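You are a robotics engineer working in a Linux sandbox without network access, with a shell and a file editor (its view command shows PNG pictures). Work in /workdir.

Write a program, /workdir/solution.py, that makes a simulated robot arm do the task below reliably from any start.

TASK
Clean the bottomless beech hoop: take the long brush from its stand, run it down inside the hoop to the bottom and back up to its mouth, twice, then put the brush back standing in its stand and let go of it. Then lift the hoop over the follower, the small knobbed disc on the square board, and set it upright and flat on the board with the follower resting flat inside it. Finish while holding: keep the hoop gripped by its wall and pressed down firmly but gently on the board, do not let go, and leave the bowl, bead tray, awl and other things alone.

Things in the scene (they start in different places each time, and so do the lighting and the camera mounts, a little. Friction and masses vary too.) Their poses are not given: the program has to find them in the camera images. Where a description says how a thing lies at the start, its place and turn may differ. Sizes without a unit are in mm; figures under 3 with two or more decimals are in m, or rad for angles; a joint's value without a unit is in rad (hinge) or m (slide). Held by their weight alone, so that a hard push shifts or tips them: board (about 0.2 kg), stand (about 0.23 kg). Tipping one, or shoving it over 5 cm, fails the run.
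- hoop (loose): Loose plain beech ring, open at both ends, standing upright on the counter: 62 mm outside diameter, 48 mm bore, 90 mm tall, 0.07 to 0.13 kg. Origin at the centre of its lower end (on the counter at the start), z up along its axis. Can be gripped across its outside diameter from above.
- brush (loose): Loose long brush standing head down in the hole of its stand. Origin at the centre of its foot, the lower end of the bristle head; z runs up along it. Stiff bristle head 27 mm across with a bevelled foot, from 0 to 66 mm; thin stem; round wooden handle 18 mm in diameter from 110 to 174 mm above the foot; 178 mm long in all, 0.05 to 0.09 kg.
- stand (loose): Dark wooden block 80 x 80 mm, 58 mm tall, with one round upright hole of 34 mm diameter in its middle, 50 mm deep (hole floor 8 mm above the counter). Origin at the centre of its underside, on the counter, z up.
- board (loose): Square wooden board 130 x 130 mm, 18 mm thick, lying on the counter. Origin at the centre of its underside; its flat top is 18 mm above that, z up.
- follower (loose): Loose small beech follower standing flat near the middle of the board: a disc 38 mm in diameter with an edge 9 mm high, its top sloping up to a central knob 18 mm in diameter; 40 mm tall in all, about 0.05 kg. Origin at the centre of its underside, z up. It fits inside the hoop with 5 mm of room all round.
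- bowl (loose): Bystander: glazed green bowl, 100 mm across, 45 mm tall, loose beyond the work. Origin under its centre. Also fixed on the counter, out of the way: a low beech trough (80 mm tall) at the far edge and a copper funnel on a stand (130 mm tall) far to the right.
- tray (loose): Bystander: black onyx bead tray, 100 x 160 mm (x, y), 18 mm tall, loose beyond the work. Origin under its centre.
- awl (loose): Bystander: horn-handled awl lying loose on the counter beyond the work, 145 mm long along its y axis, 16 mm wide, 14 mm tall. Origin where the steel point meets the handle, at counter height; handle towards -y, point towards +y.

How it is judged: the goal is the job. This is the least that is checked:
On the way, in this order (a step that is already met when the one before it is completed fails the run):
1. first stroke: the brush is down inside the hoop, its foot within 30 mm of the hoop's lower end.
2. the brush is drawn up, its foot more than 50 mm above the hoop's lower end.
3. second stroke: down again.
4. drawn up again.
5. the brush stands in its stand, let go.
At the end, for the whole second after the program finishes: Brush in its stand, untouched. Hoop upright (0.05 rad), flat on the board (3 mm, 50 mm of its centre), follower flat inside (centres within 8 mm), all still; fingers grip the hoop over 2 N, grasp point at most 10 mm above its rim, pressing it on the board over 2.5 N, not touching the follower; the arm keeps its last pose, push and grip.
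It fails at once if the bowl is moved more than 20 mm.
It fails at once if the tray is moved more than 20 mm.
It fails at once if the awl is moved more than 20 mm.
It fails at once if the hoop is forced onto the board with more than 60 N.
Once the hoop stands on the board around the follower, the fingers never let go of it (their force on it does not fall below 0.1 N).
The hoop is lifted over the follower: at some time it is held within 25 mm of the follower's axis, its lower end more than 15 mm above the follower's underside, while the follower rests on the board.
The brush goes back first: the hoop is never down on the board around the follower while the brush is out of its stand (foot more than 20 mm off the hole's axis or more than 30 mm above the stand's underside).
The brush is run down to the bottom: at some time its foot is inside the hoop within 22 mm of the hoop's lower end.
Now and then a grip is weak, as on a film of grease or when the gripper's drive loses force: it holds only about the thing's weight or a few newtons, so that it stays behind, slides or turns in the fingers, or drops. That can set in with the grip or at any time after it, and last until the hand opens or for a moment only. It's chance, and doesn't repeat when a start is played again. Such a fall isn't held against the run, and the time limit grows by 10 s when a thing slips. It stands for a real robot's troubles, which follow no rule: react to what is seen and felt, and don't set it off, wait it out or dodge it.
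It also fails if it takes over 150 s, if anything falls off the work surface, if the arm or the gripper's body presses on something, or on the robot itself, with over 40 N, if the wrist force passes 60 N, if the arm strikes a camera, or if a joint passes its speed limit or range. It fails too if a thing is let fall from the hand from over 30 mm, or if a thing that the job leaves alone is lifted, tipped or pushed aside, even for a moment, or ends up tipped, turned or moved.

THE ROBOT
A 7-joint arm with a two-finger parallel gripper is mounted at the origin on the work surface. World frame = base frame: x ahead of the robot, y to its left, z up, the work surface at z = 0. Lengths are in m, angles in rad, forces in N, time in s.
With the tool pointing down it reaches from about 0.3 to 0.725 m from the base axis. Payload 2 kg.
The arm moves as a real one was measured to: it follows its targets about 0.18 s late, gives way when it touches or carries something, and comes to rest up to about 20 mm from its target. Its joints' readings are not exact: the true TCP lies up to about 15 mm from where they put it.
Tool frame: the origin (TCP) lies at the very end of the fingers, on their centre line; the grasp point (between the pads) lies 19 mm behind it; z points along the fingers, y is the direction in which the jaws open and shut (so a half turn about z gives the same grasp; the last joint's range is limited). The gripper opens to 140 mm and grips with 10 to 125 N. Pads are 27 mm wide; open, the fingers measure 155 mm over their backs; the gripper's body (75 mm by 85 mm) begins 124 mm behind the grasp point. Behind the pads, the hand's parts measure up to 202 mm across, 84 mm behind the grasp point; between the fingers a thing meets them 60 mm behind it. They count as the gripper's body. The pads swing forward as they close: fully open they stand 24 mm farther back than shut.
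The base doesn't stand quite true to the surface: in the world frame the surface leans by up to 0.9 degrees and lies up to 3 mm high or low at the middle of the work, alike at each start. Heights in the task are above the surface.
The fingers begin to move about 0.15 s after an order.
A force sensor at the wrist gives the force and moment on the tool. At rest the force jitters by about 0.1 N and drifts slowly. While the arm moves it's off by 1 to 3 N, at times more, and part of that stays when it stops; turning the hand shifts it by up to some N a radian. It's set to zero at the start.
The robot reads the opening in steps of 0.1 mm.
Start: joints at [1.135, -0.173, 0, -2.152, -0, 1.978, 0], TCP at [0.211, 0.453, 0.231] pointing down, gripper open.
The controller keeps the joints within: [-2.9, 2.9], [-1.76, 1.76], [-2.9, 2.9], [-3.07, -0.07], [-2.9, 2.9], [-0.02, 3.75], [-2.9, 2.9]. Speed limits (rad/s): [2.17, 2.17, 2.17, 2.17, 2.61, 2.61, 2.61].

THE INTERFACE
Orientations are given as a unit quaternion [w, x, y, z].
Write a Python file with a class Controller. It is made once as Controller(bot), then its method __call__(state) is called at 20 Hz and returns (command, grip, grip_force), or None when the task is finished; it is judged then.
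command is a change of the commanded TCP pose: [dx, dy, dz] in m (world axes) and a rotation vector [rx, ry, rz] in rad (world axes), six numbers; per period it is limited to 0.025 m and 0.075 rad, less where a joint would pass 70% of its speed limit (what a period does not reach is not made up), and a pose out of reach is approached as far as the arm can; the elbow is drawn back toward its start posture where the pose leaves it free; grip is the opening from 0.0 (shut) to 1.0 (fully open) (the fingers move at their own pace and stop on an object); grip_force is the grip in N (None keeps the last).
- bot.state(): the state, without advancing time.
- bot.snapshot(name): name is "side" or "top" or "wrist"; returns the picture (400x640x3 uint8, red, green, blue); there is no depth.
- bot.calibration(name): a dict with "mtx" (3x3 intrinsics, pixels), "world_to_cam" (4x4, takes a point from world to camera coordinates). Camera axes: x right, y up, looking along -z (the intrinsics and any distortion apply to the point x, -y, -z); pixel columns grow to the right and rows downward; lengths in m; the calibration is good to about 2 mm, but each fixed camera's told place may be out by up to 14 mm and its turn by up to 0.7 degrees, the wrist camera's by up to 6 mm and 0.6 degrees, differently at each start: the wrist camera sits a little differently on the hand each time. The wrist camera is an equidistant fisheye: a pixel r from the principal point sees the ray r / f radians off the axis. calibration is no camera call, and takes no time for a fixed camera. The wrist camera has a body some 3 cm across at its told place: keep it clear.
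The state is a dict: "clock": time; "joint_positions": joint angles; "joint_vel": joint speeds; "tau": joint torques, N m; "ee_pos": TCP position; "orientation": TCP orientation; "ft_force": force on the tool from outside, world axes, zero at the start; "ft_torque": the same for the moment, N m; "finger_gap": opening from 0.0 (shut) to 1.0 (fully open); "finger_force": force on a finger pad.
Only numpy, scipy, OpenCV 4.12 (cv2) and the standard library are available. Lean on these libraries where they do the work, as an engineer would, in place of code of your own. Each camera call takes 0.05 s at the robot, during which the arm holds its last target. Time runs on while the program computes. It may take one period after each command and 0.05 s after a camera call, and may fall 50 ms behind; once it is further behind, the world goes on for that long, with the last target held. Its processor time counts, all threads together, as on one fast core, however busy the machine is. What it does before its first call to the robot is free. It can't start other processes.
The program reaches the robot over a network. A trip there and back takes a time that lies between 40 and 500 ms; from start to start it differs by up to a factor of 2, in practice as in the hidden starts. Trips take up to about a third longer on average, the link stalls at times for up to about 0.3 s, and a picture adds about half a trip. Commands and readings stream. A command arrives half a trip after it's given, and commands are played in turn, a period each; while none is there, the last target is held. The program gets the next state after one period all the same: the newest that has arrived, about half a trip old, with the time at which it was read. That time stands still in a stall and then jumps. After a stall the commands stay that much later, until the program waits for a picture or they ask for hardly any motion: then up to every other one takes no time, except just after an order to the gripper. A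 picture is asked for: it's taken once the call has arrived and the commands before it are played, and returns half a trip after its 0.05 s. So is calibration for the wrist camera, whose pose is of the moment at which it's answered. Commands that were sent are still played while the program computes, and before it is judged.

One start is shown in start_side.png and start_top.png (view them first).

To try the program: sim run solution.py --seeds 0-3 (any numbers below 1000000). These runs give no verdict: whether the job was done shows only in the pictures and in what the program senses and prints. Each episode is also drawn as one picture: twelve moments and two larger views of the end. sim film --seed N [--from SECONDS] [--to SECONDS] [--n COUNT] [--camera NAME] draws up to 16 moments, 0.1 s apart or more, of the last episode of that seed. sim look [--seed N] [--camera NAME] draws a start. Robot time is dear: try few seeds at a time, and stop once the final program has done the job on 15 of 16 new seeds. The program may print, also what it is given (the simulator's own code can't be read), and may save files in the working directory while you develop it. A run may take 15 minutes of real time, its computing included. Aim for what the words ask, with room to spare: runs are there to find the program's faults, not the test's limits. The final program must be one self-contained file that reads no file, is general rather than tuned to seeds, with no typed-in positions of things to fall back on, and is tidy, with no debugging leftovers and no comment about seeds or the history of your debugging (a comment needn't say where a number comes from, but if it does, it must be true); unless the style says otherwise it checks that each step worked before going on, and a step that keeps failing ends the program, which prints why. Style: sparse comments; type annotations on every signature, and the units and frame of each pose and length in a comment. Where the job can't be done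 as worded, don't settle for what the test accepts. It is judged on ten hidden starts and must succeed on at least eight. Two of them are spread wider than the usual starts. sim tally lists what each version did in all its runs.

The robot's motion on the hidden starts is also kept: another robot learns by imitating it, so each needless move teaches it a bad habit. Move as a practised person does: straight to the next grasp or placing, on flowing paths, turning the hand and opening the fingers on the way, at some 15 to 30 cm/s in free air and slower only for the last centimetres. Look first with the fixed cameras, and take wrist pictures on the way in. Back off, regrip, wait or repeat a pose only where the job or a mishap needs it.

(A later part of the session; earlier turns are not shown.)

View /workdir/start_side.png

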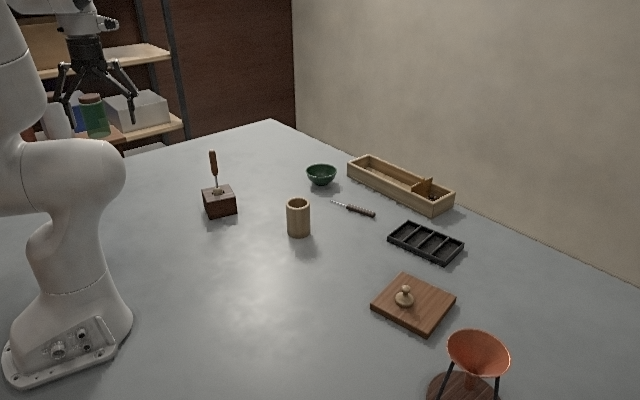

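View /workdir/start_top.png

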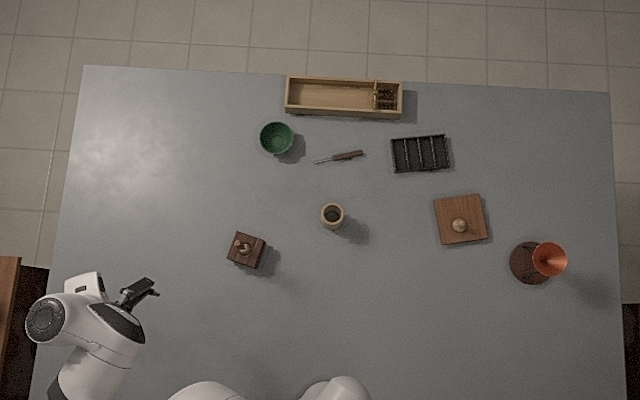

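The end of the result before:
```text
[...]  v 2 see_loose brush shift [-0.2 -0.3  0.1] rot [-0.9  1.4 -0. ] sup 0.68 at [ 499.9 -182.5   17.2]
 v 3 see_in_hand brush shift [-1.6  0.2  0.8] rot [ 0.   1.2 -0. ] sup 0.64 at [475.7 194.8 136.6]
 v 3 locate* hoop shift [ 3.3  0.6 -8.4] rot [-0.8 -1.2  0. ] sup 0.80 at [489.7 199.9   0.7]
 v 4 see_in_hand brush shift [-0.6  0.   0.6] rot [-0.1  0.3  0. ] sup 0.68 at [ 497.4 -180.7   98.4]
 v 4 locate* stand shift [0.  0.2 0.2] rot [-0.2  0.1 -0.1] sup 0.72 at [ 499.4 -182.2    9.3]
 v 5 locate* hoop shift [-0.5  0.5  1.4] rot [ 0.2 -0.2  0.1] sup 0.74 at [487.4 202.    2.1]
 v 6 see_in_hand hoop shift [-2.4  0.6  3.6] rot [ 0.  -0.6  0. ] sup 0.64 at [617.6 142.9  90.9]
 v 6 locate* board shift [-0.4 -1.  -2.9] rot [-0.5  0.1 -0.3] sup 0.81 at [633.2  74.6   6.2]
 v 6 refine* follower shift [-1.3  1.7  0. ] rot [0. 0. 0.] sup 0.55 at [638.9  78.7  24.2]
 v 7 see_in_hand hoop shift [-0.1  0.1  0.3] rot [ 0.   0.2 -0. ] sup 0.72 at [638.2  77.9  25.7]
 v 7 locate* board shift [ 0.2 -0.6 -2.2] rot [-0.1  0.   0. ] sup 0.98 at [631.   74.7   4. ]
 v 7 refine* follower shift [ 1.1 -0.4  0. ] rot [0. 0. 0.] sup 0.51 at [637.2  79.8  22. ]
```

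View /workdir/pics/a.png

View /workdir/pics/b.png

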